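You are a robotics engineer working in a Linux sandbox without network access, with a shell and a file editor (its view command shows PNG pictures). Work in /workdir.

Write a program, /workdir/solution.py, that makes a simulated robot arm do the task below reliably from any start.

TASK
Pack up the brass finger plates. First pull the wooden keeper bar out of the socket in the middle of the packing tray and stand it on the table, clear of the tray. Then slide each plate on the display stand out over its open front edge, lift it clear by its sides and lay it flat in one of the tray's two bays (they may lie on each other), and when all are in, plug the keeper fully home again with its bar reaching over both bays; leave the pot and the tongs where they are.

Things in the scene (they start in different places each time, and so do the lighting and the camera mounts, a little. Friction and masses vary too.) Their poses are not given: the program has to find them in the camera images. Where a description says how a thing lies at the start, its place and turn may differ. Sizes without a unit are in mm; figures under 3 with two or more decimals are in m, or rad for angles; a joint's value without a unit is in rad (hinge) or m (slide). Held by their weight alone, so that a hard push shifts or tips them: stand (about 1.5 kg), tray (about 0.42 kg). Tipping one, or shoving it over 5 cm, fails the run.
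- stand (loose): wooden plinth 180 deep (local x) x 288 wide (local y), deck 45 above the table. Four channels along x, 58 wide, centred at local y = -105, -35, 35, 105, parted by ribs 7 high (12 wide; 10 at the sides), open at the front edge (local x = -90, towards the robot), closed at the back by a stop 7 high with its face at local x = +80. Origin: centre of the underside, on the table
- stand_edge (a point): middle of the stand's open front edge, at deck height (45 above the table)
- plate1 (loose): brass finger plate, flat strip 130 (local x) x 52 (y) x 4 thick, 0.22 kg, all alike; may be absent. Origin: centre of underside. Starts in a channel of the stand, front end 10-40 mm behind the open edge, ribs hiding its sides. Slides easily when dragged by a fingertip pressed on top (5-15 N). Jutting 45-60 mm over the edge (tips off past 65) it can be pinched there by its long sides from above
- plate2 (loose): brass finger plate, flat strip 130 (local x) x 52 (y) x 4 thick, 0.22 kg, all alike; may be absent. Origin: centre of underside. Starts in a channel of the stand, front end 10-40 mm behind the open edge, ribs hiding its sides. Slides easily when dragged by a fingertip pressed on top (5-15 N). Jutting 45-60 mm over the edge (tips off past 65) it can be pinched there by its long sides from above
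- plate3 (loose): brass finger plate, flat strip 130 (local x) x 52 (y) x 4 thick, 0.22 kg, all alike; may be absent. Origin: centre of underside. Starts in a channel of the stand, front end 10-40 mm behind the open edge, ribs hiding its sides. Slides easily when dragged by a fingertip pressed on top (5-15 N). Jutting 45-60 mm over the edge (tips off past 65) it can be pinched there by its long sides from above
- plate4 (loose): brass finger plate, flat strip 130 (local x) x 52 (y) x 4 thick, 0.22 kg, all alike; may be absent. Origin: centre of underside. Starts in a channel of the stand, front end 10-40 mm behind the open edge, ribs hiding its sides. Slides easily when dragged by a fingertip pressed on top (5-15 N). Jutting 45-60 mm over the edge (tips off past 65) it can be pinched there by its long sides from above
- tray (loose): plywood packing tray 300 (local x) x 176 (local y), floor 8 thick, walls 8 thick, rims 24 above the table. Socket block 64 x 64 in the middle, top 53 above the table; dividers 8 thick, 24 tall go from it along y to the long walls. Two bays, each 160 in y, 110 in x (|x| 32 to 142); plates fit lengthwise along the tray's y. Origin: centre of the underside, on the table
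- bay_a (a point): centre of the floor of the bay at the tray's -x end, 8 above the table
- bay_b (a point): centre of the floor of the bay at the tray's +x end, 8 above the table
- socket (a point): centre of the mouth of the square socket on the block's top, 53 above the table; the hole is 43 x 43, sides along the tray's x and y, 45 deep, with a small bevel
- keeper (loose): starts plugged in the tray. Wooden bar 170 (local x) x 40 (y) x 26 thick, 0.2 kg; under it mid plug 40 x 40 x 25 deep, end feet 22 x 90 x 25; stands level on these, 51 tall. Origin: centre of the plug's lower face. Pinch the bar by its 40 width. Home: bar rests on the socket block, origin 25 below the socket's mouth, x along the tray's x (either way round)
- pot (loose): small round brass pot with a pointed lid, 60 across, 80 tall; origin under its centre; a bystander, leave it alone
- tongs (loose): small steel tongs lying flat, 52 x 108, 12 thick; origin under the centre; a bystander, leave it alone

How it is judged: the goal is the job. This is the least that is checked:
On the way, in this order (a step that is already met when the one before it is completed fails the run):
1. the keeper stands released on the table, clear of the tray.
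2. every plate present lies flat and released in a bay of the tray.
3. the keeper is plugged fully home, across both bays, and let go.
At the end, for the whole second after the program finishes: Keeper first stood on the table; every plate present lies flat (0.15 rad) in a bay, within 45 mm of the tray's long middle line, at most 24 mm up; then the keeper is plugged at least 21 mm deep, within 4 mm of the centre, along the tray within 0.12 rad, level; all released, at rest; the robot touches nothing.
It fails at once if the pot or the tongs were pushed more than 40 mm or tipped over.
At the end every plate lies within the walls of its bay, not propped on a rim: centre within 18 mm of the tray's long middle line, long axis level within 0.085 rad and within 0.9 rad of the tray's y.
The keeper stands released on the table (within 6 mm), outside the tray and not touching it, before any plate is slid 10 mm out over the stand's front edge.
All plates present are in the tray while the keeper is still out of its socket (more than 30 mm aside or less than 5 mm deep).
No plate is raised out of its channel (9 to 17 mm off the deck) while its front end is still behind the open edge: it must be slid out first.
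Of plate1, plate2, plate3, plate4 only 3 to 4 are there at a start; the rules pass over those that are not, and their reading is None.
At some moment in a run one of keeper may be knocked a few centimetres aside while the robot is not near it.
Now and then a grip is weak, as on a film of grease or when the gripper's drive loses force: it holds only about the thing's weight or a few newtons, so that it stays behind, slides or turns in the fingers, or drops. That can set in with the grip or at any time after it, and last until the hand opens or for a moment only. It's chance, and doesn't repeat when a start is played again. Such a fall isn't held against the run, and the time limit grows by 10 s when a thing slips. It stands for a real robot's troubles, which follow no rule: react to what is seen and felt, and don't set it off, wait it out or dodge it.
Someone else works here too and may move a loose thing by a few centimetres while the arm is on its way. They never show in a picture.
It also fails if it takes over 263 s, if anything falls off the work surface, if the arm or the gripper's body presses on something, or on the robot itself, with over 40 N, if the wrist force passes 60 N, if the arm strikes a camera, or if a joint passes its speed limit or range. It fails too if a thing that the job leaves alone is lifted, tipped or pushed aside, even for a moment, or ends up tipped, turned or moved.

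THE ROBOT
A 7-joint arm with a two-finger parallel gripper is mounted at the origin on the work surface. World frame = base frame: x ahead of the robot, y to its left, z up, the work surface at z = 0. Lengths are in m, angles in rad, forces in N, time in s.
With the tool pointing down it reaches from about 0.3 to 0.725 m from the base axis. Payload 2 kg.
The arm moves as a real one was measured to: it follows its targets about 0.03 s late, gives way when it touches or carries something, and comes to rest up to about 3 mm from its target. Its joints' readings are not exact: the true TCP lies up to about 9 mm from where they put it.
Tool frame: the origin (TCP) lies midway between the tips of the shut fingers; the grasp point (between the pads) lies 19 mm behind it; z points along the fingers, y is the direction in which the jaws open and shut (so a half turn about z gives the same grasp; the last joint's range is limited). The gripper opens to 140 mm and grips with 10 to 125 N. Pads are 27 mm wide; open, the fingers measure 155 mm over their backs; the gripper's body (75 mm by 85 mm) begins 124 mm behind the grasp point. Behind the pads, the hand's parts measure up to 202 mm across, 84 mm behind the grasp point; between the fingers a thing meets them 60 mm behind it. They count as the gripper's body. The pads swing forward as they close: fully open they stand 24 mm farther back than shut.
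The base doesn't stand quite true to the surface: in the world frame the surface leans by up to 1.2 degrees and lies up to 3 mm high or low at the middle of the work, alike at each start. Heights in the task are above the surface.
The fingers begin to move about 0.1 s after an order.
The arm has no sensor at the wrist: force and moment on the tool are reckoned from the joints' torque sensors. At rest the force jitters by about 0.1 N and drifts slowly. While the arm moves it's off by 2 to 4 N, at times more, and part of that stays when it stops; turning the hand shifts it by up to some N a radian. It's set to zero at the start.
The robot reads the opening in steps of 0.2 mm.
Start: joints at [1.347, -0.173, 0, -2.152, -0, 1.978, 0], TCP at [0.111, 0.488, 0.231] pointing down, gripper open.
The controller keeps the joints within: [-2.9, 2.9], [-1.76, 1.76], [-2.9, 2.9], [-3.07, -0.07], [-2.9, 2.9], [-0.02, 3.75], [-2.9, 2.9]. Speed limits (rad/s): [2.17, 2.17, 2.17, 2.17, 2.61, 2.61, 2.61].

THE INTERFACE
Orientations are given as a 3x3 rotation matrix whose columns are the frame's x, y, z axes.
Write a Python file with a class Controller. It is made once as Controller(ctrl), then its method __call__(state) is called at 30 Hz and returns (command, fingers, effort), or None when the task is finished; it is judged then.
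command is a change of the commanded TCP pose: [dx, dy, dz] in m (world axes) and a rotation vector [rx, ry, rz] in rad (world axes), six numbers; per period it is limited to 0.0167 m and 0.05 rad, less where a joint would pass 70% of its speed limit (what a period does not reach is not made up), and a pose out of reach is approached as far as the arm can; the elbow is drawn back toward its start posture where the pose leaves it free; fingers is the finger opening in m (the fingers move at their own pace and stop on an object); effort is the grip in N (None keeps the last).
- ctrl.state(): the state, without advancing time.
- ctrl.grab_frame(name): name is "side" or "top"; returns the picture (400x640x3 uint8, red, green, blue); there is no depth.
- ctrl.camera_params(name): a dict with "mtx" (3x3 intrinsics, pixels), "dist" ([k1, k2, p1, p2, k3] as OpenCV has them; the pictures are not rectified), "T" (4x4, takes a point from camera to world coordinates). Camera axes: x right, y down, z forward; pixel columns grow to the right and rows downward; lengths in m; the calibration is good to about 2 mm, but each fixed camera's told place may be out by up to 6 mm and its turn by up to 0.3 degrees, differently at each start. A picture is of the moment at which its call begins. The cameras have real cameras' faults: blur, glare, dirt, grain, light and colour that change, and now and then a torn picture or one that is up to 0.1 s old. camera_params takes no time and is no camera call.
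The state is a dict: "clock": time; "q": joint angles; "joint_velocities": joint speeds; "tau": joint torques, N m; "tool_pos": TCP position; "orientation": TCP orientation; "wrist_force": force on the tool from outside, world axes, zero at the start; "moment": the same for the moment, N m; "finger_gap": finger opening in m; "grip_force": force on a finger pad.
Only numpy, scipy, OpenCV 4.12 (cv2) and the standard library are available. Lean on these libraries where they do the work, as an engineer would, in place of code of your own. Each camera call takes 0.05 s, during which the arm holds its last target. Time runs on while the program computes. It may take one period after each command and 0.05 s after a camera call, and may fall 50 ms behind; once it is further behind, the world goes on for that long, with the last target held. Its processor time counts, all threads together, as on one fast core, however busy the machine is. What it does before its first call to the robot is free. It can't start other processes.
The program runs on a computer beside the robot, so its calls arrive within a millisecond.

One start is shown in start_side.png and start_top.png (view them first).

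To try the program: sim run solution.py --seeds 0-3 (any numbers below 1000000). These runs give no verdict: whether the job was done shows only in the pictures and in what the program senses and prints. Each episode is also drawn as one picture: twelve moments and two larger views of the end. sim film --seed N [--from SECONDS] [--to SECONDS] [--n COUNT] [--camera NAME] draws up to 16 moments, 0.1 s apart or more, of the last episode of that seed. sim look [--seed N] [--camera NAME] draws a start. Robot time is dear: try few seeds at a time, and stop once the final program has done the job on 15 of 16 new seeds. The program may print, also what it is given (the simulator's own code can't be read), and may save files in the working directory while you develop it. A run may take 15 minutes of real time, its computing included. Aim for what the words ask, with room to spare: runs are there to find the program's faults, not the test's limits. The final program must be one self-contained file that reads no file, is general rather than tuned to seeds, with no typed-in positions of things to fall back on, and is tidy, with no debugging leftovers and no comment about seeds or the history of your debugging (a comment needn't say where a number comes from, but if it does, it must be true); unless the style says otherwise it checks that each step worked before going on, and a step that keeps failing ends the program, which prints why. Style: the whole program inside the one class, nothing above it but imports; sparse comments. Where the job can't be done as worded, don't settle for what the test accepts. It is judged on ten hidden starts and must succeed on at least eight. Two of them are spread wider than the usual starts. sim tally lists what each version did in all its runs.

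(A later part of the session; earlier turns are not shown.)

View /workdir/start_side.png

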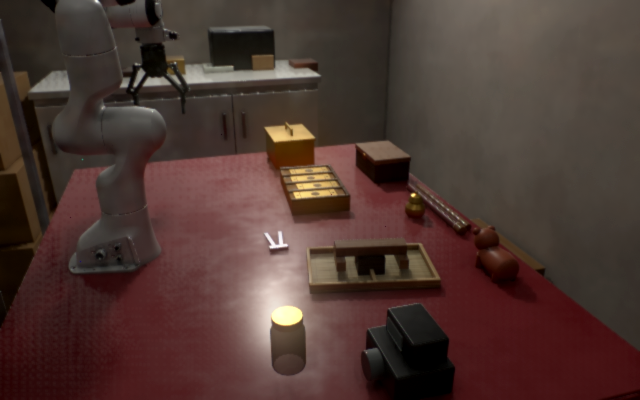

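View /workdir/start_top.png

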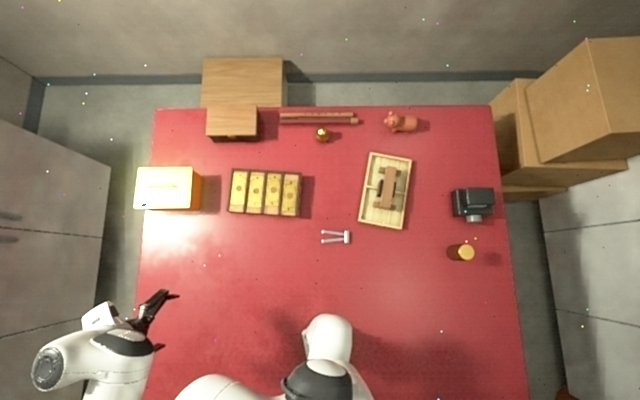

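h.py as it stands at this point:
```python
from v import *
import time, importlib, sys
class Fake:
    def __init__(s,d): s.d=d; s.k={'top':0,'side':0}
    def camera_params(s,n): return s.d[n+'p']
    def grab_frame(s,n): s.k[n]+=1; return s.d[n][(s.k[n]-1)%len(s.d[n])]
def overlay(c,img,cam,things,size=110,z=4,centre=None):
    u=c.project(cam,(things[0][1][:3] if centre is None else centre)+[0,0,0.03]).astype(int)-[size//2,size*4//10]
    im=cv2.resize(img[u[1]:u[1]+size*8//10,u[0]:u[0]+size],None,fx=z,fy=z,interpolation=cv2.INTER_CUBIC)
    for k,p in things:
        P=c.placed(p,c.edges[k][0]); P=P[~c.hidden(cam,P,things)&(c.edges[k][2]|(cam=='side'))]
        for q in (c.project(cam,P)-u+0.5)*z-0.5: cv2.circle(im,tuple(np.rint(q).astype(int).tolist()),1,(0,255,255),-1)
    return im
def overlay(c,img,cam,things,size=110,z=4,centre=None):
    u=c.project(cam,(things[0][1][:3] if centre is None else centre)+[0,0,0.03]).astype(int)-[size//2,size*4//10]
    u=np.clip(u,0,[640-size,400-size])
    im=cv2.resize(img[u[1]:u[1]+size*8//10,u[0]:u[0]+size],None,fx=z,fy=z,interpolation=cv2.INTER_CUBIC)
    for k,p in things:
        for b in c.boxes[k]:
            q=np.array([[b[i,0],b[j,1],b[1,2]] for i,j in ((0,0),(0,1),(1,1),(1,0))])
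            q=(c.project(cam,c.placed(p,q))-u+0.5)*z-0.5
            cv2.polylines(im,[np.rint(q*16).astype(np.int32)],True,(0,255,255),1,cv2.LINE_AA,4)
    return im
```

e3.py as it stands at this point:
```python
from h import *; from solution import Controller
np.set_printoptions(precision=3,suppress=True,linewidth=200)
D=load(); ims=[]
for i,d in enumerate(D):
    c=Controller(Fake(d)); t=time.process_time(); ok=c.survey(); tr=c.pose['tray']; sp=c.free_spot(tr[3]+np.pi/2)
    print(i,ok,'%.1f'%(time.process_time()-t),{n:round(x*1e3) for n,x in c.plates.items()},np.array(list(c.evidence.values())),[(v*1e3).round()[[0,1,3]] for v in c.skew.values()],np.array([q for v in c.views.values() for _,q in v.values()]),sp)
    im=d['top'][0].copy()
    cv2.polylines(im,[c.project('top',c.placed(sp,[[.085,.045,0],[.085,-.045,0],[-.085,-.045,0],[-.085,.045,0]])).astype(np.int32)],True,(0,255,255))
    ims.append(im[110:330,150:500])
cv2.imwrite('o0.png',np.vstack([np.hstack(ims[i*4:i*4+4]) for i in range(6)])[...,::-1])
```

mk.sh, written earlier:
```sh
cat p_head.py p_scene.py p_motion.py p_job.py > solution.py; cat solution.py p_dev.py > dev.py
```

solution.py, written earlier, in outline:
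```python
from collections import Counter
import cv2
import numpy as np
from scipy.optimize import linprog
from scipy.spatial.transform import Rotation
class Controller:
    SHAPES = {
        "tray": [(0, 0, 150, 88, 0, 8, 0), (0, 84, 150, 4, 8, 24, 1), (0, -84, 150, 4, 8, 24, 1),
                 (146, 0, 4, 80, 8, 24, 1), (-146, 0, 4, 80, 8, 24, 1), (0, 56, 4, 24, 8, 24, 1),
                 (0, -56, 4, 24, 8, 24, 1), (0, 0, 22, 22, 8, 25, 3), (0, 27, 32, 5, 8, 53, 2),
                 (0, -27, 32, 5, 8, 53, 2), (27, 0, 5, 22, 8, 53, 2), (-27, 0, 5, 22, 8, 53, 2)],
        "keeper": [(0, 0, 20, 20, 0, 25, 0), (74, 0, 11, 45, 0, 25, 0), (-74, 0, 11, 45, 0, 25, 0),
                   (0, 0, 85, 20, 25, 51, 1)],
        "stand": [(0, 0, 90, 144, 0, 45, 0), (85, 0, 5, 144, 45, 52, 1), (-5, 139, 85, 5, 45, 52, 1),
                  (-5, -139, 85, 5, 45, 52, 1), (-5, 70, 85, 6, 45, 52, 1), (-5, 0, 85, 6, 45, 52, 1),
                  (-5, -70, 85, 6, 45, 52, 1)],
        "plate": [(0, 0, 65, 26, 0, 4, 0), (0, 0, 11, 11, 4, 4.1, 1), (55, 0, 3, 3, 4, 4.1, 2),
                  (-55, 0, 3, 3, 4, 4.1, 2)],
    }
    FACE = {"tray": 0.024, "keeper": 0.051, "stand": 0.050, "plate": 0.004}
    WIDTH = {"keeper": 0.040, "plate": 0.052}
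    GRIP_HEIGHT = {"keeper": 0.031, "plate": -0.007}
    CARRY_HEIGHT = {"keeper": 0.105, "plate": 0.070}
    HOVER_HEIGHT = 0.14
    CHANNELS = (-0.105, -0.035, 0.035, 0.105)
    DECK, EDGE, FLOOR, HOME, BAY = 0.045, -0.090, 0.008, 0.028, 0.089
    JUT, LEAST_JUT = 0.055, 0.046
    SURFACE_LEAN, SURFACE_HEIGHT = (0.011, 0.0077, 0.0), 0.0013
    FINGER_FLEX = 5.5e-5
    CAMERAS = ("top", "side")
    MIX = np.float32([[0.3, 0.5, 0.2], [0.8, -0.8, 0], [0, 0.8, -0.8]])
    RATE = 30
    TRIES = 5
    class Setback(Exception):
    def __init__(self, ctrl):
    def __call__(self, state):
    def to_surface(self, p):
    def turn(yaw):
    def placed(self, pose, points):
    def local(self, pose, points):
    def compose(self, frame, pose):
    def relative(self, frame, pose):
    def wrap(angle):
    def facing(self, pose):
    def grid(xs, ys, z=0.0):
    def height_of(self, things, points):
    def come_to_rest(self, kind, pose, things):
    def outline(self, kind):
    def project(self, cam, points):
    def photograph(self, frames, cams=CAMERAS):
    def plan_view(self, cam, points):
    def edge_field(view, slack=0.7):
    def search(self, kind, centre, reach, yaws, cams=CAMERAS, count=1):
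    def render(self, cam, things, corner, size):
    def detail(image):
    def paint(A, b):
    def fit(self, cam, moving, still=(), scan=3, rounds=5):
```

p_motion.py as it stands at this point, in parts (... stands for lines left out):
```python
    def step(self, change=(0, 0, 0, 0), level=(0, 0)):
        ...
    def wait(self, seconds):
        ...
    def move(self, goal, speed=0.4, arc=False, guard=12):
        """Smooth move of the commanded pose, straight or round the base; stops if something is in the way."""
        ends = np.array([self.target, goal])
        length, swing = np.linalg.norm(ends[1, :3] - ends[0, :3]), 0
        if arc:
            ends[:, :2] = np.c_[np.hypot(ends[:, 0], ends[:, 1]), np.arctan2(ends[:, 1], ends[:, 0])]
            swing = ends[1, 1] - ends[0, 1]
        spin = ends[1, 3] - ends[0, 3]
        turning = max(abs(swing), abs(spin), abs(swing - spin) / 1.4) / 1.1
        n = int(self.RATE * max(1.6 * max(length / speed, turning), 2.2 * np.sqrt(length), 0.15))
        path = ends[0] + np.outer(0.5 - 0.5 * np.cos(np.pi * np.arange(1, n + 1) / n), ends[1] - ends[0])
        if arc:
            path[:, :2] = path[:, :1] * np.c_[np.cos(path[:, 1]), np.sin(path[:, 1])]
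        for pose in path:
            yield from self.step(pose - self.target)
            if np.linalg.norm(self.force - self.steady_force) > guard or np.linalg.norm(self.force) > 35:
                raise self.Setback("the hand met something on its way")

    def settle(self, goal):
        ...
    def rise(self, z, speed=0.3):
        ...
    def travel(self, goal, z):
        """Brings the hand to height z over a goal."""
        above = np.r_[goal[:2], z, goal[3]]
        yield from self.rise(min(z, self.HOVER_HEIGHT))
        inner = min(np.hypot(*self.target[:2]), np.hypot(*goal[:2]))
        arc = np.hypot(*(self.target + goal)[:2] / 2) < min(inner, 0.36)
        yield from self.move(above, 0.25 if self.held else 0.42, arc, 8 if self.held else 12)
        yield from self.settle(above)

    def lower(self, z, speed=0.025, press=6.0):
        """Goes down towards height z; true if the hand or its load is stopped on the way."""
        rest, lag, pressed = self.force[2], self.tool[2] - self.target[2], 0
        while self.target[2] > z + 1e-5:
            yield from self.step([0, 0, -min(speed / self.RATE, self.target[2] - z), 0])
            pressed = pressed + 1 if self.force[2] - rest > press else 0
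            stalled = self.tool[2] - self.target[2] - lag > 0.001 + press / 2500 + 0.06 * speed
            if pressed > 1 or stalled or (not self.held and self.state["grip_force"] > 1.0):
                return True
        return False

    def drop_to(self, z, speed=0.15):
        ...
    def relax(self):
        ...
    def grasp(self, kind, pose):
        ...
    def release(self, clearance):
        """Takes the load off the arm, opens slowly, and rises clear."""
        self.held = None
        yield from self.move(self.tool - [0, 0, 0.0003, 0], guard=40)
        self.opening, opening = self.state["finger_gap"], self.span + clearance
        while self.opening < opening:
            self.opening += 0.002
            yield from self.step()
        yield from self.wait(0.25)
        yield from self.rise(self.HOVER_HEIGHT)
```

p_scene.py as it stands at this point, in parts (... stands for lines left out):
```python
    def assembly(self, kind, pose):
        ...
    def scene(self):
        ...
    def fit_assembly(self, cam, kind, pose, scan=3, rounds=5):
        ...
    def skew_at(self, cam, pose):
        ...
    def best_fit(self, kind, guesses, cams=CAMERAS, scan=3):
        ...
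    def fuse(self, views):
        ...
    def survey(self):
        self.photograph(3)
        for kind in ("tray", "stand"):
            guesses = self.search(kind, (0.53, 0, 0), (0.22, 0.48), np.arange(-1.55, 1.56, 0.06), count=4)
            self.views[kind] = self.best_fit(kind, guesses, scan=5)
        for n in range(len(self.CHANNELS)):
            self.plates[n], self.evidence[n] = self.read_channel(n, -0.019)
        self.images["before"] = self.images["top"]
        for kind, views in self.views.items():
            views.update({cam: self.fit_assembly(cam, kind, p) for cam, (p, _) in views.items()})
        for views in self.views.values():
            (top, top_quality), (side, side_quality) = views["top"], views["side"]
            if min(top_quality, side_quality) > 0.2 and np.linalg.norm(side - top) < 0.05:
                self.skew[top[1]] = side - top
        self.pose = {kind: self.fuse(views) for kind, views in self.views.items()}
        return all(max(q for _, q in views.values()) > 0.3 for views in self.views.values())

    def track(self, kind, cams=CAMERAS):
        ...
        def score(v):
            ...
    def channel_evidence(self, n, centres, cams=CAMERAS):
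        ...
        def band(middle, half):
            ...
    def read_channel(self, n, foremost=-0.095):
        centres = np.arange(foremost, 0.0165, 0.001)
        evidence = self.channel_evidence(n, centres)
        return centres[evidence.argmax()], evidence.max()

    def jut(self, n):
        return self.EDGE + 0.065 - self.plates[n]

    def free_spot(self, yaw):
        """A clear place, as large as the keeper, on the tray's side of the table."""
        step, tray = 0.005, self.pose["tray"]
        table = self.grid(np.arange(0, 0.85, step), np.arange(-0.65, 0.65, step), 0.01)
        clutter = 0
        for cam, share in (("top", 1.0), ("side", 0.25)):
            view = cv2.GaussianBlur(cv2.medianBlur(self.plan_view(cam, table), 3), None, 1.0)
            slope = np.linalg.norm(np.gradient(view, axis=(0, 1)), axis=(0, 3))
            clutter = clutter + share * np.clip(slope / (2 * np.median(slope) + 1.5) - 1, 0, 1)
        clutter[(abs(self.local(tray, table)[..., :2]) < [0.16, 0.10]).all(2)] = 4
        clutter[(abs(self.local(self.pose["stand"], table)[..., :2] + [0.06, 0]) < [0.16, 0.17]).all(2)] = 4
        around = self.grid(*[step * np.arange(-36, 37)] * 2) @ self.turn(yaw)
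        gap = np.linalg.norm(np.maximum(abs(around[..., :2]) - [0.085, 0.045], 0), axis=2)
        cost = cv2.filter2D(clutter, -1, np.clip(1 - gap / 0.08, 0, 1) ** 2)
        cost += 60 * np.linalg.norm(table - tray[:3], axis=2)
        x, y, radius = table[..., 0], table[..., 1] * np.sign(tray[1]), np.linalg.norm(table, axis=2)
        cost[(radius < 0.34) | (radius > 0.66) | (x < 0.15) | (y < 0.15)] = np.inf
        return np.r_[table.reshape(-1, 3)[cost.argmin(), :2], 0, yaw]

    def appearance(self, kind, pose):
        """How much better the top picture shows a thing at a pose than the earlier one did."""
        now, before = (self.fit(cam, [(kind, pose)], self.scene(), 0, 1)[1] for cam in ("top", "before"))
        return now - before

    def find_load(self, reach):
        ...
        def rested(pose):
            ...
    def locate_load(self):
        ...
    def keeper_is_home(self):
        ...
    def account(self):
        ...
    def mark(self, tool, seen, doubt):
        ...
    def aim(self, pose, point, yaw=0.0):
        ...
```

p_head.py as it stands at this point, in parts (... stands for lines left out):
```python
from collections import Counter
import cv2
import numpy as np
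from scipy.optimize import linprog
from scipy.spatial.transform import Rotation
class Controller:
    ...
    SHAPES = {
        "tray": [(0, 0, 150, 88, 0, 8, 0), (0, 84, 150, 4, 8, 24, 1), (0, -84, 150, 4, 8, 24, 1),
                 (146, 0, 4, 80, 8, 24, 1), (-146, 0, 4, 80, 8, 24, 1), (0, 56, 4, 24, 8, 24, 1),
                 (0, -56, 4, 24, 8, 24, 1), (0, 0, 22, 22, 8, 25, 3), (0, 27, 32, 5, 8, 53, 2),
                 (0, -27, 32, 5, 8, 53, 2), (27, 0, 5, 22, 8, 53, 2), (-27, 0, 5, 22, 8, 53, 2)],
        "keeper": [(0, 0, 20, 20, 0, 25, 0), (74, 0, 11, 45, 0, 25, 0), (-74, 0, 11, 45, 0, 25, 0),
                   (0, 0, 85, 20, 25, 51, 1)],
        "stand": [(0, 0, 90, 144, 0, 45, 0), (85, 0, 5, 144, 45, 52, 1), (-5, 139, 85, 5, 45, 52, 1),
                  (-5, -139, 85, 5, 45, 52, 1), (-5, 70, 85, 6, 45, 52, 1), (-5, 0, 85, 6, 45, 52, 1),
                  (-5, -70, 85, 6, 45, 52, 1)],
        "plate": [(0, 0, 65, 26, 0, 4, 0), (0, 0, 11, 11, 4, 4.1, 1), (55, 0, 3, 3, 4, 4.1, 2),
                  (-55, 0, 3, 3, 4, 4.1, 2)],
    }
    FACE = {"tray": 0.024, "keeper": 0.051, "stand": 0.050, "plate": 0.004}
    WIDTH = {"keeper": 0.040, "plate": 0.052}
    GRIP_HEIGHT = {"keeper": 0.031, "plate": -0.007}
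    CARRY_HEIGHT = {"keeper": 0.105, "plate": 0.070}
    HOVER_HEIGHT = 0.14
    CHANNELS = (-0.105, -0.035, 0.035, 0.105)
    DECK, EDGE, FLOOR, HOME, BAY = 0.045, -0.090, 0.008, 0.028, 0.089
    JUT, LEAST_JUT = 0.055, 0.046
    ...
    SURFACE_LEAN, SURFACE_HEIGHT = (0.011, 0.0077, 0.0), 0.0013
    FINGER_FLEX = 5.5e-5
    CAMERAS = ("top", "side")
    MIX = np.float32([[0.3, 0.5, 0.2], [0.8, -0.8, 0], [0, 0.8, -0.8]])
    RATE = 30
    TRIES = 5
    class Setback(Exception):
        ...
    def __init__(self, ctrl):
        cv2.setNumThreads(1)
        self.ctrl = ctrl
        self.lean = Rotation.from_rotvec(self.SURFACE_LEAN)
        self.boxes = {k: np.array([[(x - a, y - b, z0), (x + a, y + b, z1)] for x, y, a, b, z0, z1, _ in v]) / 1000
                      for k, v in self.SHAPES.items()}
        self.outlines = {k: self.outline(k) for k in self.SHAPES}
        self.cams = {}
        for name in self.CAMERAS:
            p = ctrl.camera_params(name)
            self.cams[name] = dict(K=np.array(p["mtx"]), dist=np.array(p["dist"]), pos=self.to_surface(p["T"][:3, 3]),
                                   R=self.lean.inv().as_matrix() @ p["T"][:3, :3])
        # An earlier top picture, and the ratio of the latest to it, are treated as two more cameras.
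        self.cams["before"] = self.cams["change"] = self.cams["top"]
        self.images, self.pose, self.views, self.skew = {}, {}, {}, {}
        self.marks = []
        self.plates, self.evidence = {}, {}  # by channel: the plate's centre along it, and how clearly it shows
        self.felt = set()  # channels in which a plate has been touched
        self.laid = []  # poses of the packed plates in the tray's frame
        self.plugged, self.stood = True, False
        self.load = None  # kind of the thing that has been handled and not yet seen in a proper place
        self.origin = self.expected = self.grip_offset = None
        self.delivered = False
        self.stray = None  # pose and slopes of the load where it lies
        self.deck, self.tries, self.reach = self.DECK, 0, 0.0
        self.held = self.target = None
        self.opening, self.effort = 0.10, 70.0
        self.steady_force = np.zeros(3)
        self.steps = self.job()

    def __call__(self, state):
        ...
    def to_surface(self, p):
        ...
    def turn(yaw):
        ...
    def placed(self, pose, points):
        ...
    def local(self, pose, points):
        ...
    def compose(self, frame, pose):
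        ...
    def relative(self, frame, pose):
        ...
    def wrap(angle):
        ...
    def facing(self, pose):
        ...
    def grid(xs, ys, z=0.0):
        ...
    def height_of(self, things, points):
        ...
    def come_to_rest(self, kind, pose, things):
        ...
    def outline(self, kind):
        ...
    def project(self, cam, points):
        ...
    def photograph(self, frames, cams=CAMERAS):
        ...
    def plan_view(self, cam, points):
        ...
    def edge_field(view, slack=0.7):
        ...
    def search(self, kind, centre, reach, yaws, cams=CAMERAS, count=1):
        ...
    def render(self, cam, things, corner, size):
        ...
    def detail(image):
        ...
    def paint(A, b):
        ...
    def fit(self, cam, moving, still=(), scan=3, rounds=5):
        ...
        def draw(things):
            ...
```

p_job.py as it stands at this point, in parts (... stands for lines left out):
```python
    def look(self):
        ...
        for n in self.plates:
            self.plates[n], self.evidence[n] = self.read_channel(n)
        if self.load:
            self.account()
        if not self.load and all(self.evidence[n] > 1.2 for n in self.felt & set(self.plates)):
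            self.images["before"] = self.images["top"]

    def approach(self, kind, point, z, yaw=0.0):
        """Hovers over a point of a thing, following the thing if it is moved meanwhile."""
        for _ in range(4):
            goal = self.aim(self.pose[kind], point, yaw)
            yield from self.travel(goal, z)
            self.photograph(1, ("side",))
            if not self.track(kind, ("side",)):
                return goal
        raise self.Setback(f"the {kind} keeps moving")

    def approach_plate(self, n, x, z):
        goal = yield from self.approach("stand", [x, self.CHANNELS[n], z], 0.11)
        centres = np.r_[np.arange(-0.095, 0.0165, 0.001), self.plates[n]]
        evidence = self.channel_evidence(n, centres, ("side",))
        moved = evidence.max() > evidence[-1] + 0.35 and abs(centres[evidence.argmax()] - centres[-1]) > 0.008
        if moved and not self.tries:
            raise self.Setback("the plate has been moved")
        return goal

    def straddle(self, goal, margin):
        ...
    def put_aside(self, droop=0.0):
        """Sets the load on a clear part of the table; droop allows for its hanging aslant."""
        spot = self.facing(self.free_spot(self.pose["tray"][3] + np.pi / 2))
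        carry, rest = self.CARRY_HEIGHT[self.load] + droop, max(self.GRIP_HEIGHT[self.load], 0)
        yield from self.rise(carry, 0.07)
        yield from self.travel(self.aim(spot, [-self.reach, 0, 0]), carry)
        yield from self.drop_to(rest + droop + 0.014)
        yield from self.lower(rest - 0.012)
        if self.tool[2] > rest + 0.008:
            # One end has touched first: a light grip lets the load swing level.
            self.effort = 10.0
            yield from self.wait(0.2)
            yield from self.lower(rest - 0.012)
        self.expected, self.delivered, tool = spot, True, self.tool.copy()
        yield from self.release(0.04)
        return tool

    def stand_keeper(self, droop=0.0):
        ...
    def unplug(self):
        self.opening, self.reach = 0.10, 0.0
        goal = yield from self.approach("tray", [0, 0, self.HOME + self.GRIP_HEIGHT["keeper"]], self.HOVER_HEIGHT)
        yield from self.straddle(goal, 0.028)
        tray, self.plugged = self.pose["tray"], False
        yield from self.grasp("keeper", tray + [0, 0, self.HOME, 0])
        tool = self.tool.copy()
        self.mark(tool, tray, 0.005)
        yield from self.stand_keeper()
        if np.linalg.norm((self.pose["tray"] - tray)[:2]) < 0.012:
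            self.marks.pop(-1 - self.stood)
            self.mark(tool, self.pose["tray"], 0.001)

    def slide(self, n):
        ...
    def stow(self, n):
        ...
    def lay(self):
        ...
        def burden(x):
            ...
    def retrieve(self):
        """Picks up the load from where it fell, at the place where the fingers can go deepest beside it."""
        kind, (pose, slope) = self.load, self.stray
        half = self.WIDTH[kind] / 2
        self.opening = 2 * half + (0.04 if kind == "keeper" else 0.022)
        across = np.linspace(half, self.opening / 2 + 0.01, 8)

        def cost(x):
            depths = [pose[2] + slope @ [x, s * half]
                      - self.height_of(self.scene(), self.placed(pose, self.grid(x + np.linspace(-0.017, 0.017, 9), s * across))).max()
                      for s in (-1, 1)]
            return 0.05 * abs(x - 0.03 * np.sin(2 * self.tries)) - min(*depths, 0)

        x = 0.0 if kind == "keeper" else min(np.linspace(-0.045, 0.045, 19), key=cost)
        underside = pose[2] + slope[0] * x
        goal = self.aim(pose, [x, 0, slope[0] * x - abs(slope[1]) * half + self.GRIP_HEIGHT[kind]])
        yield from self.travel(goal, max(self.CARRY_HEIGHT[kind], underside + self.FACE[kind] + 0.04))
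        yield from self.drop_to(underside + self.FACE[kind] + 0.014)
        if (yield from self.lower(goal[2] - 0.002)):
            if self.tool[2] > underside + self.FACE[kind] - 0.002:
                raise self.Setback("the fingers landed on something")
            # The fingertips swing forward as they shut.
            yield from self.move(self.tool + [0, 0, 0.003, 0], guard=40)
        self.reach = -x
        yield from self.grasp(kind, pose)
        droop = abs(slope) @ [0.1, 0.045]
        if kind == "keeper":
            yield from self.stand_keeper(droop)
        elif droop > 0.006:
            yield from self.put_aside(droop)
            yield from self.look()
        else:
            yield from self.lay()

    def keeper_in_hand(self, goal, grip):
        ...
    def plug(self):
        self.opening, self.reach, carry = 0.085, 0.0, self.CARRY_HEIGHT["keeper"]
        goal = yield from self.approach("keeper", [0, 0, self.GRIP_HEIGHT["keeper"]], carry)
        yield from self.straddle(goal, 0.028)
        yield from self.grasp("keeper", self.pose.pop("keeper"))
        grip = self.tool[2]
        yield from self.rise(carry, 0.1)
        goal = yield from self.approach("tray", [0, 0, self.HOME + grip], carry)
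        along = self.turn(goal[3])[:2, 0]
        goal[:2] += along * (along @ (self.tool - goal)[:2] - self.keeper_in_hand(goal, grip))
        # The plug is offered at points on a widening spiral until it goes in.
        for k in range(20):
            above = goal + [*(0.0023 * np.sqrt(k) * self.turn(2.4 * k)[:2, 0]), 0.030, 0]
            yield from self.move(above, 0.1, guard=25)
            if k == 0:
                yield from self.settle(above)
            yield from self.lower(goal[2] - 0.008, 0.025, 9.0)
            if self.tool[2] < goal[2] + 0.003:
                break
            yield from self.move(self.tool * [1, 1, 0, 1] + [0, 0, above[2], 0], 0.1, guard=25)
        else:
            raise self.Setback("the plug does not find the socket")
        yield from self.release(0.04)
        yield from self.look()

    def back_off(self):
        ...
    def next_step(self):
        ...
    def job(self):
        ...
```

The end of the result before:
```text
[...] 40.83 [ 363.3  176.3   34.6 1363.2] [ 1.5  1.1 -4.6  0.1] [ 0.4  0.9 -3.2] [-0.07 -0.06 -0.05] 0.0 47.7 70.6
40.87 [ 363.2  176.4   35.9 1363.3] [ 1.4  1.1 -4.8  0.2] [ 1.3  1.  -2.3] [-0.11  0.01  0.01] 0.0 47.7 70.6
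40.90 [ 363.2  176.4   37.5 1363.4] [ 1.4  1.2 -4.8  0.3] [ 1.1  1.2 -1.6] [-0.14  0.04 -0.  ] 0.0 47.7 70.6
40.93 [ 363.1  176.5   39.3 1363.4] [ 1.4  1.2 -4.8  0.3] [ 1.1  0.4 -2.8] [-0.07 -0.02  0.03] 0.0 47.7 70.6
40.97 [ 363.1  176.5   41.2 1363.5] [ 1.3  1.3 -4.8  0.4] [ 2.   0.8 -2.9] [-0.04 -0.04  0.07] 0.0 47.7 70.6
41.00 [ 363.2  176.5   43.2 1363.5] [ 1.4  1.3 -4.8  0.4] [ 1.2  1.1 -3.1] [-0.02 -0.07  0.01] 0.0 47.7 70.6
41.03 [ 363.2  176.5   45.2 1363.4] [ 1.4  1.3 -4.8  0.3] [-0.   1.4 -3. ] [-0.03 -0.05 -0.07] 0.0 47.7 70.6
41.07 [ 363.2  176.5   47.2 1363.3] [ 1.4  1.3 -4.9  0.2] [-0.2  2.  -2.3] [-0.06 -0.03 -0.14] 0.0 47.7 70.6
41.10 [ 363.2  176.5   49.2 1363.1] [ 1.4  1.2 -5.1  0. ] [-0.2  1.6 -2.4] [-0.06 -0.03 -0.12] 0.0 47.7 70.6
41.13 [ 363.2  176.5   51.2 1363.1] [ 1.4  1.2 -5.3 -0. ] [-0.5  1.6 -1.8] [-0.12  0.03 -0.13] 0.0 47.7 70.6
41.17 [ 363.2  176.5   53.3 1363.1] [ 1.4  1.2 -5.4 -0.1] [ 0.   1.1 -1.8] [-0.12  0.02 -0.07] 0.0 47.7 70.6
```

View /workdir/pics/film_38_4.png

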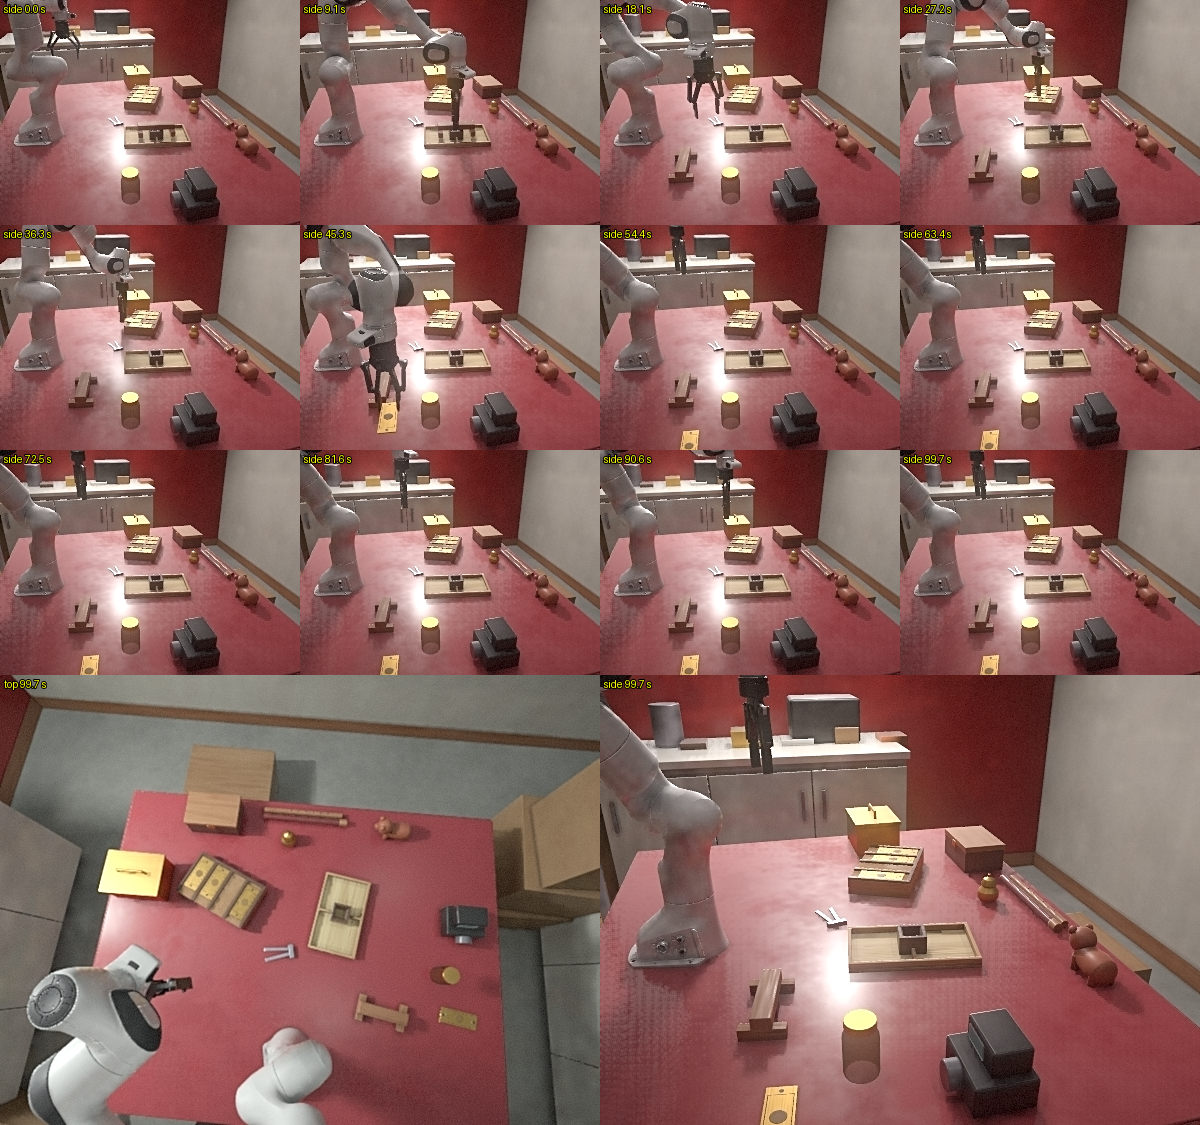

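```bash
cd /workdir; python3 - <<'E'
s=open('p_motion.py').read()
s=s.replace("n = int(self.RATE * max(1.6 * max(length / speed, turning), 2.2 * np.sqrt(length), 0.15))\n        path = ends[0] + np.outer(0.5 - 0.5 * np.cos(np.pi * np.arange(1, n + 1) / n), ends[1] - ends[0])",
"n = int(self.RATE * max(1.7 * max(length / speed, turning), 3.0 * np.sqrt(length), 0.15))\n        t = np.arange(1, n + 1) / n\n        path = ends[0] + np.outer(t ** 3 * (10 - 15 * t + 6 * t * t), ends[1] - ends[0])")
a=s.index("        rest, lag, pressed"); b=s.index("            if pressed > 1")
s=s[:a]+'''        rest, pressed, heights = self.steady_force[2], 0, []
        while self.target[2] > z + 1e-5:
            yield from self.step([0, 0, -min(speed / self.RATE, self.target[2] - z), 0])
            heights.append(self.tool[2])
            pressed = pressed + 1 if self.force[2] - rest > press else 0
            stalled = (len(heights) > 8 and np.ptp(heights[-4:]) < 0.03 * speed
                       and self.tool[2] - self.target[2] > 0.003 + press / 2500)
'''+s[b:]
open('p_motion.py','w').write(s)

s=open('p_scene.py').read()
a=s.index("    def free_spot"); b=s.index("    def appearance")
s=s[:a]+'''    def remember(self):
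        """Keeps the latest pictures as the scene in good order: the top view, and a map of what is not bare table."""
        self.images["before"] = self.images["top"]
        self.clutter = 0
        for cam, share in (("top", 1.0), ("side", 0.15)):
            view = cv2.GaussianBlur(cv2.medianBlur(self.plan_view(cam, self.table), 3), None, 1.0)
            slope = np.linalg.norm(np.gradient(view, axis=(0, 1)), axis=(0, 3))
            self.clutter = self.clutter + share * np.clip(slope / (2 * np.median(slope) + 1.5) - 1, 0, 1)

    def free_spot(self, kind, yaws):
        """A clear place for a thing, near the tray and in view while the arm is swung aside."""
        tray, table, clutter = self.pose["tray"], self.table, self.clutter.copy()
        clutter[self.height_of(self.scene(), table) > 0] = 4
        clutter[(abs(self.local(self.pose["stand"], table)[..., :2] + [0.13, 0]) < [0.05, 0.15]).all(2)] = 2
        x, y, radius = table[..., 0], table[..., 1] * np.sign(tray[1]), np.linalg.norm(table, axis=2)
        allowed = (radius > 0.34) & (radius < 0.66) & (x > 0.1) & (y > 0) & (y < 0.42)
        costs = []
        for yaw in yaws:
            around = self.grid(*[0.005 * np.arange(-36, 37)] * 2) @ self.turn(yaw)
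            gap = np.linalg.norm(np.maximum(abs(around) - self.boxes[kind].max((0, 1)), 0), axis=2)
            cost = cv2.filter2D(clutter, -1, np.clip(1 - gap / 0.08, 0, 1) ** 2)
            costs.append(np.where(allowed, cost + 80 * np.linalg.norm(table - tray[:3], axis=2), np.inf))
        k, i, j = np.unravel_index(np.argmin(costs), np.shape(costs))
        return self.facing(np.r_[table[i, j, :2], 0, yaws[k]])

'''+s[b:]
s=s.replace('        self.images["before"] = self.images["top"]\n        for kind, views','        self.remember()\n        for kind, views').replace("< 0.025\n","< 0.022\n")
open('p_scene.py','w').write(s)
s=open('p_head.py').read()
s=s.replace("        self.marks = []\n","        self.table = self.grid(np.arange(-0.05, 0.85, 0.005), np.arange(-0.62, 0.62, 0.005), 0.01)\n        self.clutter = None\n        self.marks = []\n")
open('p_head.py','w').write(s)
s=open('p_job.py').read()
s=s.replace('self.images["before"] = self.images["top"]','self.remember()')
s=s.replace('''        spot = self.facing(self.free_spot(self.pose["tray"][3] + np.pi / 2))
''','''        # The keeper is turned across the tray, so that its two pinches give both parts of the arm's offset.
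        turns = np.array([0.5] if self.load == "keeper" else [0, 0.25, 0.5, 0.75]) * np.pi
        spot = self.free_spot(self.load, self.pose["tray"][3] + turns)
''')
s=s.replace("def approach(self, kind, point, z, yaw=0.0)","def approach(self, kind, point, z=HOVER_HEIGHT, yaw=0.0)").replace("z], 0.11)","z])").replace('["keeper"]], self.HOVER_HEIGHT)','["keeper"]])').replace('self.GRIP_HEIGHT["keeper"]], carry)','self.GRIP_HEIGHT["keeper"]])')
s=s.replace("max(self.CARRY_HEIGHT[kind], underside + self.FACE[kind] + 0.04)","self.HOVER_HEIGHT").replace("if moved and not self.tries:","if moved and self.evidence[n] > 1 and not self.tries:")
open('p_job.py','w').write(s)
E
sh mk.sh; cat > e3.py <<'E'
from h import *; from solution import Controller
from multiprocessing import Pool
np.set_printoptions(precision=3,suppress=True,linewidth=200)
D=load()
def f(i):
    d=D[i]; c=Controller(Fake(d)); ok=c.survey(); tr=c.pose['tray']; sp=c.free_spot('keeper',[tr[3]+np.pi/2])
    c.pose['keeper']=sp; s2=c.free_spot('plate',tr[3]+np.arange(4)*np.pi/4)
    print(i,ok,np.array(list(c.evidence.values())),[(v*1e3).round()[[0,1,3]] for v in c.skew.values()],np.array([q for v in c.views.values() for _,q in v.values()]),sp)
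    im=d['top'][0].copy()
    for p,(a,b) in ((sp,(.085,.045)),(s2,(.065,.026))):
        cv2.polylines(im,[c.project('top',c.placed(p,[[a,b,0],[a,-b,0],[-a,-b,0],[-a,b,0]])).astype(np.int32)],True,(0,255,255))
    return im[110:340,150:500]
ims=Pool(4).map(f,range(24))
cv2.imwrite('o0.png',np.vstack([np.hstack(ims[i*4:i*4+4]) for i in range(6)])[...,::-1])
E
export OMP_NUM_THREADS=1 OPENBLAS_NUM_THREADS=1; python3 e3.py | sort -n
```

View /workdir/o0.png

```text
0 True [1.213 1.711 0.639 1.732] [array([  6., -23.,  -9.]), array([  6., -17.,  -6.])] [0.518 0.521 0.695 0.604] [0.235 0.28  0.    1.526]
1 True [2.058 2.363 2.071 2.496] [array([-7., -1., -7.]), array([-7.,  0.,  0.])] [0.494 0.454 0.578 0.509] [ 0.275 -0.205  0.    -1.386]
2 True [2.529 2.41  0.89  2.808] [array([-1.,  9.,  4.]), array([-0., 15.,  7.])] [0.565 0.464 0.684 0.344] [ 0.13  -0.315  0.    -1.796]
3 True [2.217 2.09  2.613 2.284] [array([ -4., -15.,   2.]), array([-1.,  1.,  4.])] [0.485 0.453 0.554 0.539] [0.275 0.255 0.    1.67 ]
4 True [2.732 2.872 2.888 3.302] [array([ 2., -2., -1.]), array([-0.,  7.,  4.])] [0.439 0.393 0.601 0.485] [ 0.13  -0.315  0.    -1.738]
5 True [1.904 0.433 2.2   1.979] [array([ 2., 16.,  3.]), array([ 5.,  7., 11.])] [0.475 0.505 0.709 0.312] [0.27 0.29 0.   1.34]
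6 True [1.843 1.905 0.504 1.727] [array([ 8., 10.,  5.]), array([ 4., 12.,  2.])] [0.487 0.52  0.58  0.537] [0.21  0.285 0.    1.801]
7 True [2.173 2.425 2.124 2.072] [array([-4.,  9.,  7.]), array([-2.,  9., -4.])] [0.519 0.529 0.642 0.54 ] [0.275 0.215 0.    1.732]
8 True [1.693 1.863 2.06  0.246] [array([ -2., -11.,  -2.]), array([-1., -3.,  4.])] [0.508 0.469 0.644 0.498] [0.19  0.285 0.    1.363]
9 True [1.726 1.92  0.83  1.244] [array([-12.,   1.,   2.]), array([-10.,  11.,   4.])] [0.532 0.454 0.584 0.453] [ 0.245 -0.24   0.    -1.478]
10 True [2.769 2.847 2.683 2.964] [array([ 2., 12., -4.]), array([ 1., 25.,  0.])] [0.534 0.49  0.713 0.524] [ 0.105 -0.42   0.    -1.658]
11 True [1.887 1.587 1.673 1.393] [array([10.,  8., -6.]), array([12., 22., -4.])] [0.555 0.446 0.513 0.359] [ 0.195 -0.28   0.    -1.753]
12 True [2.059 2.209 2.086 1.879] [array([-12.,   4.,   4.]), array([-5.,  6.,  8.])] [0.487 0.496 0.658 0.599] [0.145 0.415 0.    1.378]
13 True [2.541 2.61  2.39  2.679] [array([ -7.,   0., -11.]), array([-6.,  3., -1.])] [0.45  0.56  0.603 0.573] [0.295 0.34  0.    1.321]
14 True [2.106 2.302 1.95  0.418] [array([ -2., -12.,   3.]), array([-2., -6.,  8.])] [0.523 0.482 0.696 0.472] [0.27  0.24  0.    1.682]
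15 True [2.38  2.443 2.611 2.419] [array([-1., -7., -7.]), array([-1., -3., -3.])] [0.475 0.467 0.665 0.575] [0.25  0.245 0.    1.605]
16 True [2.374 0.485 2.423 2.204] [array([ 5.,  8., 11.]), array([6., 9., 8.])] [0.501 0.511 0.657 0.428] [0.25  0.235 0.    1.745]
17 True [1.906 1.77  1.916 0.441] [array([ 4., -4.,  0.]), array([ 3., -5.,  4.])] [0.528 0.51  0.654 0.544] [ 0.255 -0.225  0.    -1.516]
18 True [1.955 1.883 1.919 1.965] [array([ 2.,  8., -4.]), array([ 8., 27., -8.])] [0.542 0.517 0.56  0.331] [ 0.245 -0.24   0.    -1.653]
19 True [2.522 2.619 2.472 2.267] [array([-2.,  3., 11.]), array([-1.,  1.,  4.])] [0.487 0.54  0.671 0.552] [0.27  0.265 0.    1.59 ]
20 True [0.364 2.483 2.664 2.696] [array([-4., -8., 17.]), array([-1.,  2.,  8.])] [0.464 0.552 0.65  0.565] [0.28  0.315 0.    1.339]
21 True [2.035 0.585 2.574 2.356] [array([-12., -11.,  -7.]), array([ -9., -14.,  -9.])] [0.483 0.343 0.656 0.558] [ 0.26  -0.22   0.    -1.365]
22 True [2.034 2.136 2.027 2.248] [array([-0., 10.,  3.]), array([ 4., 10.,  3.])] [0.53  0.484 0.693 0.554] [0.33  0.165 0.    1.548]
23 True [1.871 2.178 0.532 2.093] [array([-8.,  2.,  3.]), array([-11.,   1.,   6.])] [0.512 0.509 0.691 0.549] [ 0.255 -0.225  0.    -1.481]
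```

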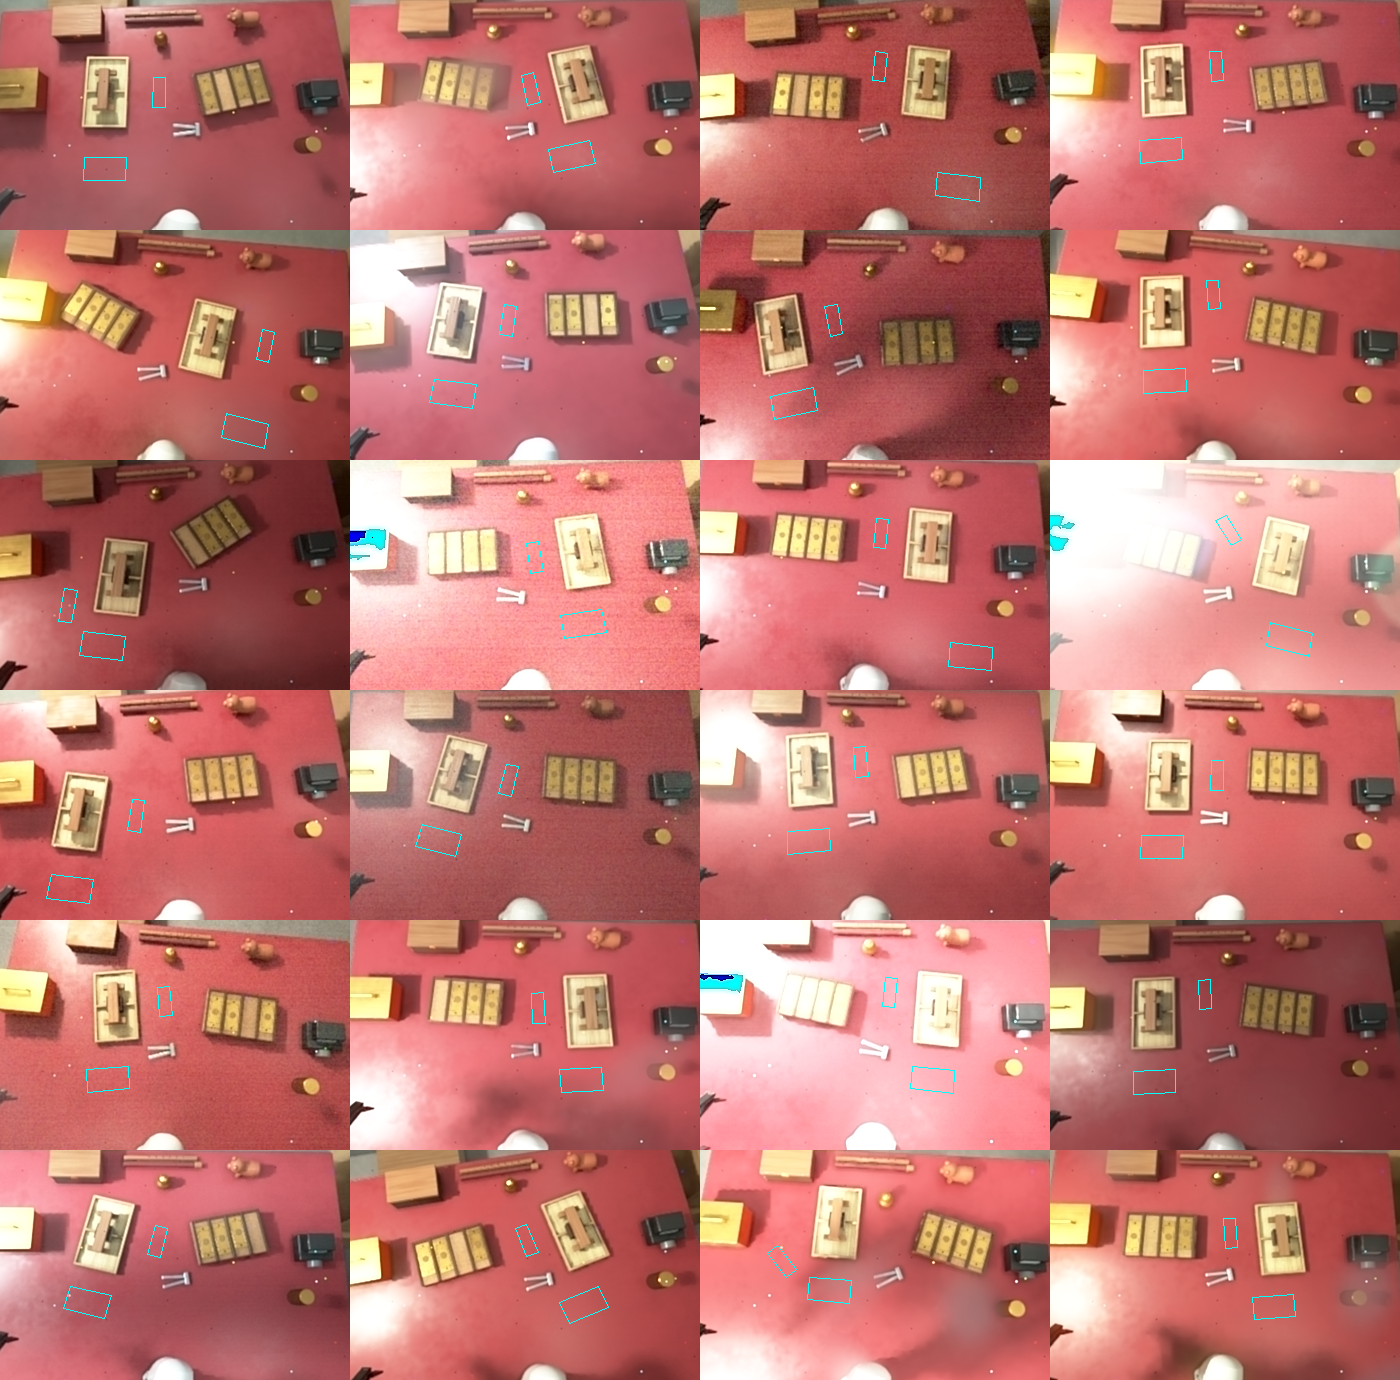

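```bash
cd /workdir; sed -i 's/("side", 0.15))/("side", 0.08))/; s/(x > 0.1) \& (y > 0)/(x > 0.14) \& (y > 0)/' p_scene.py; sh mk.sh; rm d/r*; time sim run dev.py --seeds 4,6,8,11
```

```text
seed 4: ran (175.42 s, 10.75 s of it while the program computed)
  peaks (forces smoothed over 0.04 s; joint_speed as a share of its limit): {'wrist_N': 13.8, 'joint_speed': 0.53}
  printed:
    0.0 survey {'tray': array([ 0.4865, -0.1442,  0.    , -0.1668]), 'stand': array([ 0.5403,  0.3096,  0.    , -0.4301])} {0: (1, 2.77), 1: (7, 2.86), 2: (11, 2.86), 3: (11, 3.21)}
    21.1 look {'tray': [487, -142, -166, 0.43, 0.39], 'stand': [540, 310, -431, 0.6, 0.48], 'keeper': [149, -310, -1743, 0.53, 0.38]} laid None  {}
    21.1   mark 1.0
    21.1   mark -4.6
    33.7   {3: (-80, 2.16)}
    51.9 look {'tray': [488, -142, -166, 0.44, 0.31], 'stand': [540, 309, -432, 0.57, 0.44], 'keeper': [148, -310, -1744, 0.54, 0.37]} laid [  -89.   -12.     8. -1560.]  {}
    63.9   {1: (-79, 2.15)}
    82.3 look {'tray': [488, -142, -167, 0.45, 0.43], 'stand': [540, 309, -434, 0.56, 0.45], 'keeper': [148, -310, -1743, 0.54, 0.38]} laid [   86.    -7.     8. -1559.]  {}
    94.2   {0: (-79, 2.21)}
    100 s, packing the plate from channel 1: the grip is weak
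    103.1   find plate 0.08 [ 0.4468  0.2973  0.0492 -0.4227] 0.10 exp [ 0.4247  0.2473  0.045  -0.4396]
    103.1   {0: (-78, 2.26)}
    120.4   find plate 0.08 [ 0.4021 -0.1275  0.0121  1.3827] 0.14 exp [ 0.4    -0.1272  0.012   1.4043]
    120.4 look {'tray': [488, -142, -167, 0.47, 0.43], 'stand': [541, 308, -432, 0.57, 0.46], 'keeper': [148, -310, -1744, 0.54, 0.37]} laid [  -89.    -0.    12. -1570.]  {}
    132.5   {2: (-80, 2.25)}
    151.2   find plate 0.08 [ 0.5726 -0.1438  0.0121  1.3947] 0.06 exp [ 0.5757 -0.1567  0.012   1.4047]
    151.2 look {'tray': [488, -142, -167, 0.47, 0.48], 'stand': [540, 308, -432, 0.57, 0.44], 'keeper': [148, -310, -1744, 0.54, 0.39]} laid [   89.     0.    12. -1570.]  {}
    163.7   in hand -5.5
    165.3   peck 24.0
    166.3   peck 24.2
    168.3   peck 0.4
    173.0 look {'tray': [488, -141, -167, 0.36, 0.27], 'stand': [541, 307, -432, 0.56, 0.44]} laid [   89.     0.    12. -1570.]  {}
    Done: 4 plates packed and the keeper home.
    /workdir/d/r17992352088.pkl weak at []
seed 6: ran (161.66 s, 12.11 s of it while the program computed)
  peaks (forces smoothed over 0.04 s; joint_speed as a share of its limit): {'wrist_N': 12.29, 'joint_speed': 0.46}; upsets: ['keeper knocked at 18.4 s']
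  printed:
    0.0 survey {'tray': array([0.4845, 0.3561, 0.    , 0.2301]), 'stand': array([ 0.4656, -0.1987,  0.    ,  0.0687])} {0: (1, 1.82), 1: (7, 1.92), 2: (13, 0.49), 3: (-11, 1.71)}
    21.1 look {'tray': [485, 356, 231, 0.47, 0.57], 'stand': [466, -199, 73, 0.57, 0.51]} laid None (array([ 0.2075,  0.3305, -0.    ,  1.8101]), array([0., 0.])) {}
    21.1   mark -2.4
    40.2 look {'tray': [485, 357, 231, 0.48, 0.57], 'stand': [466, -199, 72, 0.57, 0.51], 'keeper': [207, 284, 1807, 0.53, 0.58]} laid None  {}
    40.2   mark -5.1
    51.9   {0: (-80, 1.82)}
    71.1 look {'tray': [485, 357, 236, 0.44, 0.49], 'stand': [465, -199, 71, 0.58, 0.54], 'keeper': [207, 284, 1806, 0.53, 0.58]} laid [ -89.   -7.    8. 1562.]  {}
    82.7   {1: (-80, 1.61), 2: (-21, 0.25)}
    102.0 look {'tray': [485, 357, 229, 0.47, 0.5], 'stand': [465, -199, 72, 0.58, 0.58], 'keeper': [207, 284, 1806, 0.53, 0.58]} laid [  86.   -4.    8. 1547.]  {2: -22}
    113.4   {2: (-21, 0.28), 3: (-79, 1.7)}
    130.5   find plate 0.08 [ 0.398   0.3294  0.0121 -1.3341] 0.18 exp [0.3982 0.3366 0.012  1.8019]
    130.5 look {'tray': [485, 357, 232, 0.51, 0.55], 'stand': [466, -199, 72, 0.57, 0.61], 'keeper': [207, 284, 1807, 0.52, 0.58]} laid [ -89.   -0.   12. 1570.]  {}
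    138.8   {}
    150.4   in hand -3.0
    153.6   peck 0.7
    159.1 look {'tray': [485, 357, 233, 0.44, 0.36], 'stand': [466, -199, 72, 0.56, 0.61]} laid [ -89.   -0.   12. 1570.]  {}
    Done: 3 plates packed and the keeper home.
    /workdir/d/r17992351634.pkl weak at []
seed 8: ran (144.56 s, 10.24 s of it while the program computed)
  peaks (forces smoothed over 0.04 s; joint_speed as a share of its limit): {'wrist_N': 12.79, 'joint_speed': 0.51}; upsets: ['keeper knocked at 25.6 s']
  printed:
    0.0 survey {'tray': array([ 0.4563,  0.1927,  0.    , -0.2083]), 'stand': array([ 0.6043, -0.1946,  0.    ,  0.4678])} {0: (3, 1.68), 1: (-2, 1.86), 2: (-11, 2.07), 3: (-14, 0.25)}
    20.5 look {'tray': [457, 193, -209, 0.47, 0.48], 'stand': [604, -195, 467, 0.64, 0.5], 'keeper': [190, 285, 1378, 0.57, 0.51]} laid None  {}
    20.5   mark -0.1
    20.5   mark -0.8
    33.0 look {'tray': [457, 193, -209, 0.47, 0.49], 'stand': [604, -195, 469, 0.64, 0.52], 'keeper': [214, 320, 1378, 0.59, 0.48]} laid None  {2: -78}
    50.0 look {'tray': [457, 194, -211, 0.47, 0.48], 'stand': [604, -195, 468, 0.65, 0.5], 'keeper': [214, 320, 1377, 0.59, 0.47]} laid [ -88.   -3.    8. 1562.]  {}
    62.4   {1: (-78, 1.55)}
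    79.1 look {'tray': [457, 194, -209, 0.48, 0.49], 'stand': [604, -194, 468, 0.67, 0.5], 'keeper': [214, 320, 1378, 0.59, 0.47]} laid [  89.   -2.    8. 1566.]  {}
    91.3   {0: (-78, 1.48)}
    108.9   find plate 0.08 [0.3802 0.1935 0.018  1.4412] 0.20 exp [0.3702 0.2124 0.012  1.3617]
    108.9 look {'tray': [457, 194, -210, 0.5, 0.49], 'stand': [604, -194, 468, 0.69, 0.52], 'keeper': [214, 320, 1378, 0.59, 0.47]} laid [  -89.    -0.    12. -1570.]  {}
    117.7   {}
    129.2   in hand 1.4
    131.0   peck 24.1
    132.0   peck 24.2
    133.0   peck 24.2
    134.1   peck 24.3
    135.2   peck 24.2
    137.2   peck 0.4
    142.0 look {'tray': [457, 194, -208, 0.46, 0.3], 'stand': [604, -195, 468, 0.67, 0.51]} laid [  -89.    -0.    12. -1570.]  {}
    Done: 3 plates packed and the keeper home.
    /workdir/d/r17992351294.pkl weak at []
seed 11: ran (167.3 s, 12.25 s of it while the program computed)
  peaks (forces smoothed over 0.04 s; joint_speed as a share of its limit): {'wrist_N': 13.5, 'joint_speed': 0.47}; upsets: ['keeper knocked at 28.3 s']
  printed:
    0.0 survey {'tray': array([ 0.5347, -0.237 ,  0.    , -0.182 ]), 'stand': array([ 0.531 ,  0.2508,  0.    , -0.1843])} {0: (2, 1.96), 1: (-6, 1.54), 2: (0, 1.7), 3: (-8, 1.22)}
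    21.9 look {'tray': [535, -237, -182, 0.57, 0.45], 'stand': [531, 251, -183, 0.54, 0.35], 'keeper': [221, -260, -1754, 0.57, 0.48]} laid None  {}
    21.9   mark 3.0
    21.9   mark -3.9
    33.7 look {'tray': [535, -237, -181, 0.51, 0.45], 'stand': [532, 250, -186, 0.36, 0.36], 'keeper': [202, -229, -1755, 0.58, 0.49]} laid None  {0: -78}
    50.4 look {'tray': [535, -237, -182, 0.55, 0.43], 'stand': [532, 250, -187, 0.49, 0.35], 'keeper': [202, -229, -1754, 0.57, 0.51]} laid [  -89.    -9.     8. -1547.]  {}
    62.0 look {'tray': [535, -237, -182, 0.56, 0.45], 'stand': [533, 250, -191, 0.51, 0.37], 'keeper': [202, -229, -1755, 0.59, 0.51]} laid [  -89.    -9.     8. -1547.]  {1: -77}
    80.9   find plate 0.08 [ 0.6619 -0.2388  0.024   1.3935] 0.27 exp [ 0.6226 -0.2529  0.008   1.3892]
    80.9 look {'tray': [535, -237, -182, 0.51, 0.43], 'stand': [532, 250, -193, 0.35, 0.36], 'keeper': [202, -229, -1755, 0.58, 0.49]} laid [   89.     0.     8. -1570.]  {}
    92.8 look {'tray': [535, -237, -183, 0.55, 0.48], 'stand': [533, 249, -199, 0.36, 0.42], 'keeper': [202, -229, -1755, 0.57, 0.5]} laid [   89.     0.     8. -1570.]  {2: -77}
    110.0   find plate 0.08 [ 0.4452 -0.2251  0.0121  1.3852] 0.04 exp [ 0.4477 -0.2208  0.012   1.3874]
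    110.0 look {'tray': [535, -237, -181, 0.55, 0.48], 'stand': [532, 249, -199, 0.4, 0.46], 'keeper': [202, -229, -1755, 0.59, 0.49]} laid [ -89.    0.   12. 1569.]  {}
    121.4   {3: (-75, 1.44)}
    140.9   find plate 0.08 [ 0.6097 -0.3084  0.024  -0.1314] 0.15 exp [ 0.6226 -0.2531  0.012   1.389 ]
    140.9 look {'tray': [535, -237, -182, 0.55, 0.48], 'stand': [532, 248, -196, 0.38, 0.49], 'keeper': [202, -229, -1755, 0.58, 0.5]} laid [   89.    -0.    12. -1571.]  {}
    153.2   in hand -4.8
    155.9   peck 24.3
    156.9   peck 24.6
    158.9   peck 0.8
    164.0 look {'tray': [535, -236, -182, 0.46, 0.3], 'stand': [531, 249, -190, 0.52, 0.48]} laid [   89.    -0.    12. -1571.]  {}
    Done: 4 plates packed and the keeper home.
    /workdir/d/r17992351832.pkl weak at []
seed 4 drawn, picture: /workdir/pics/film_42_4.png
seed 6 drawn, picture: /workdir/pics/film_42_6.png
seed 8 drawn, picture: /workdir/pics/film_42_8.png
seed 11 drawn, picture: /workdir/pics/film_42_11.png
4 run

real	6m37.434s
user	0m0.053s
sys	0m0.015s
```

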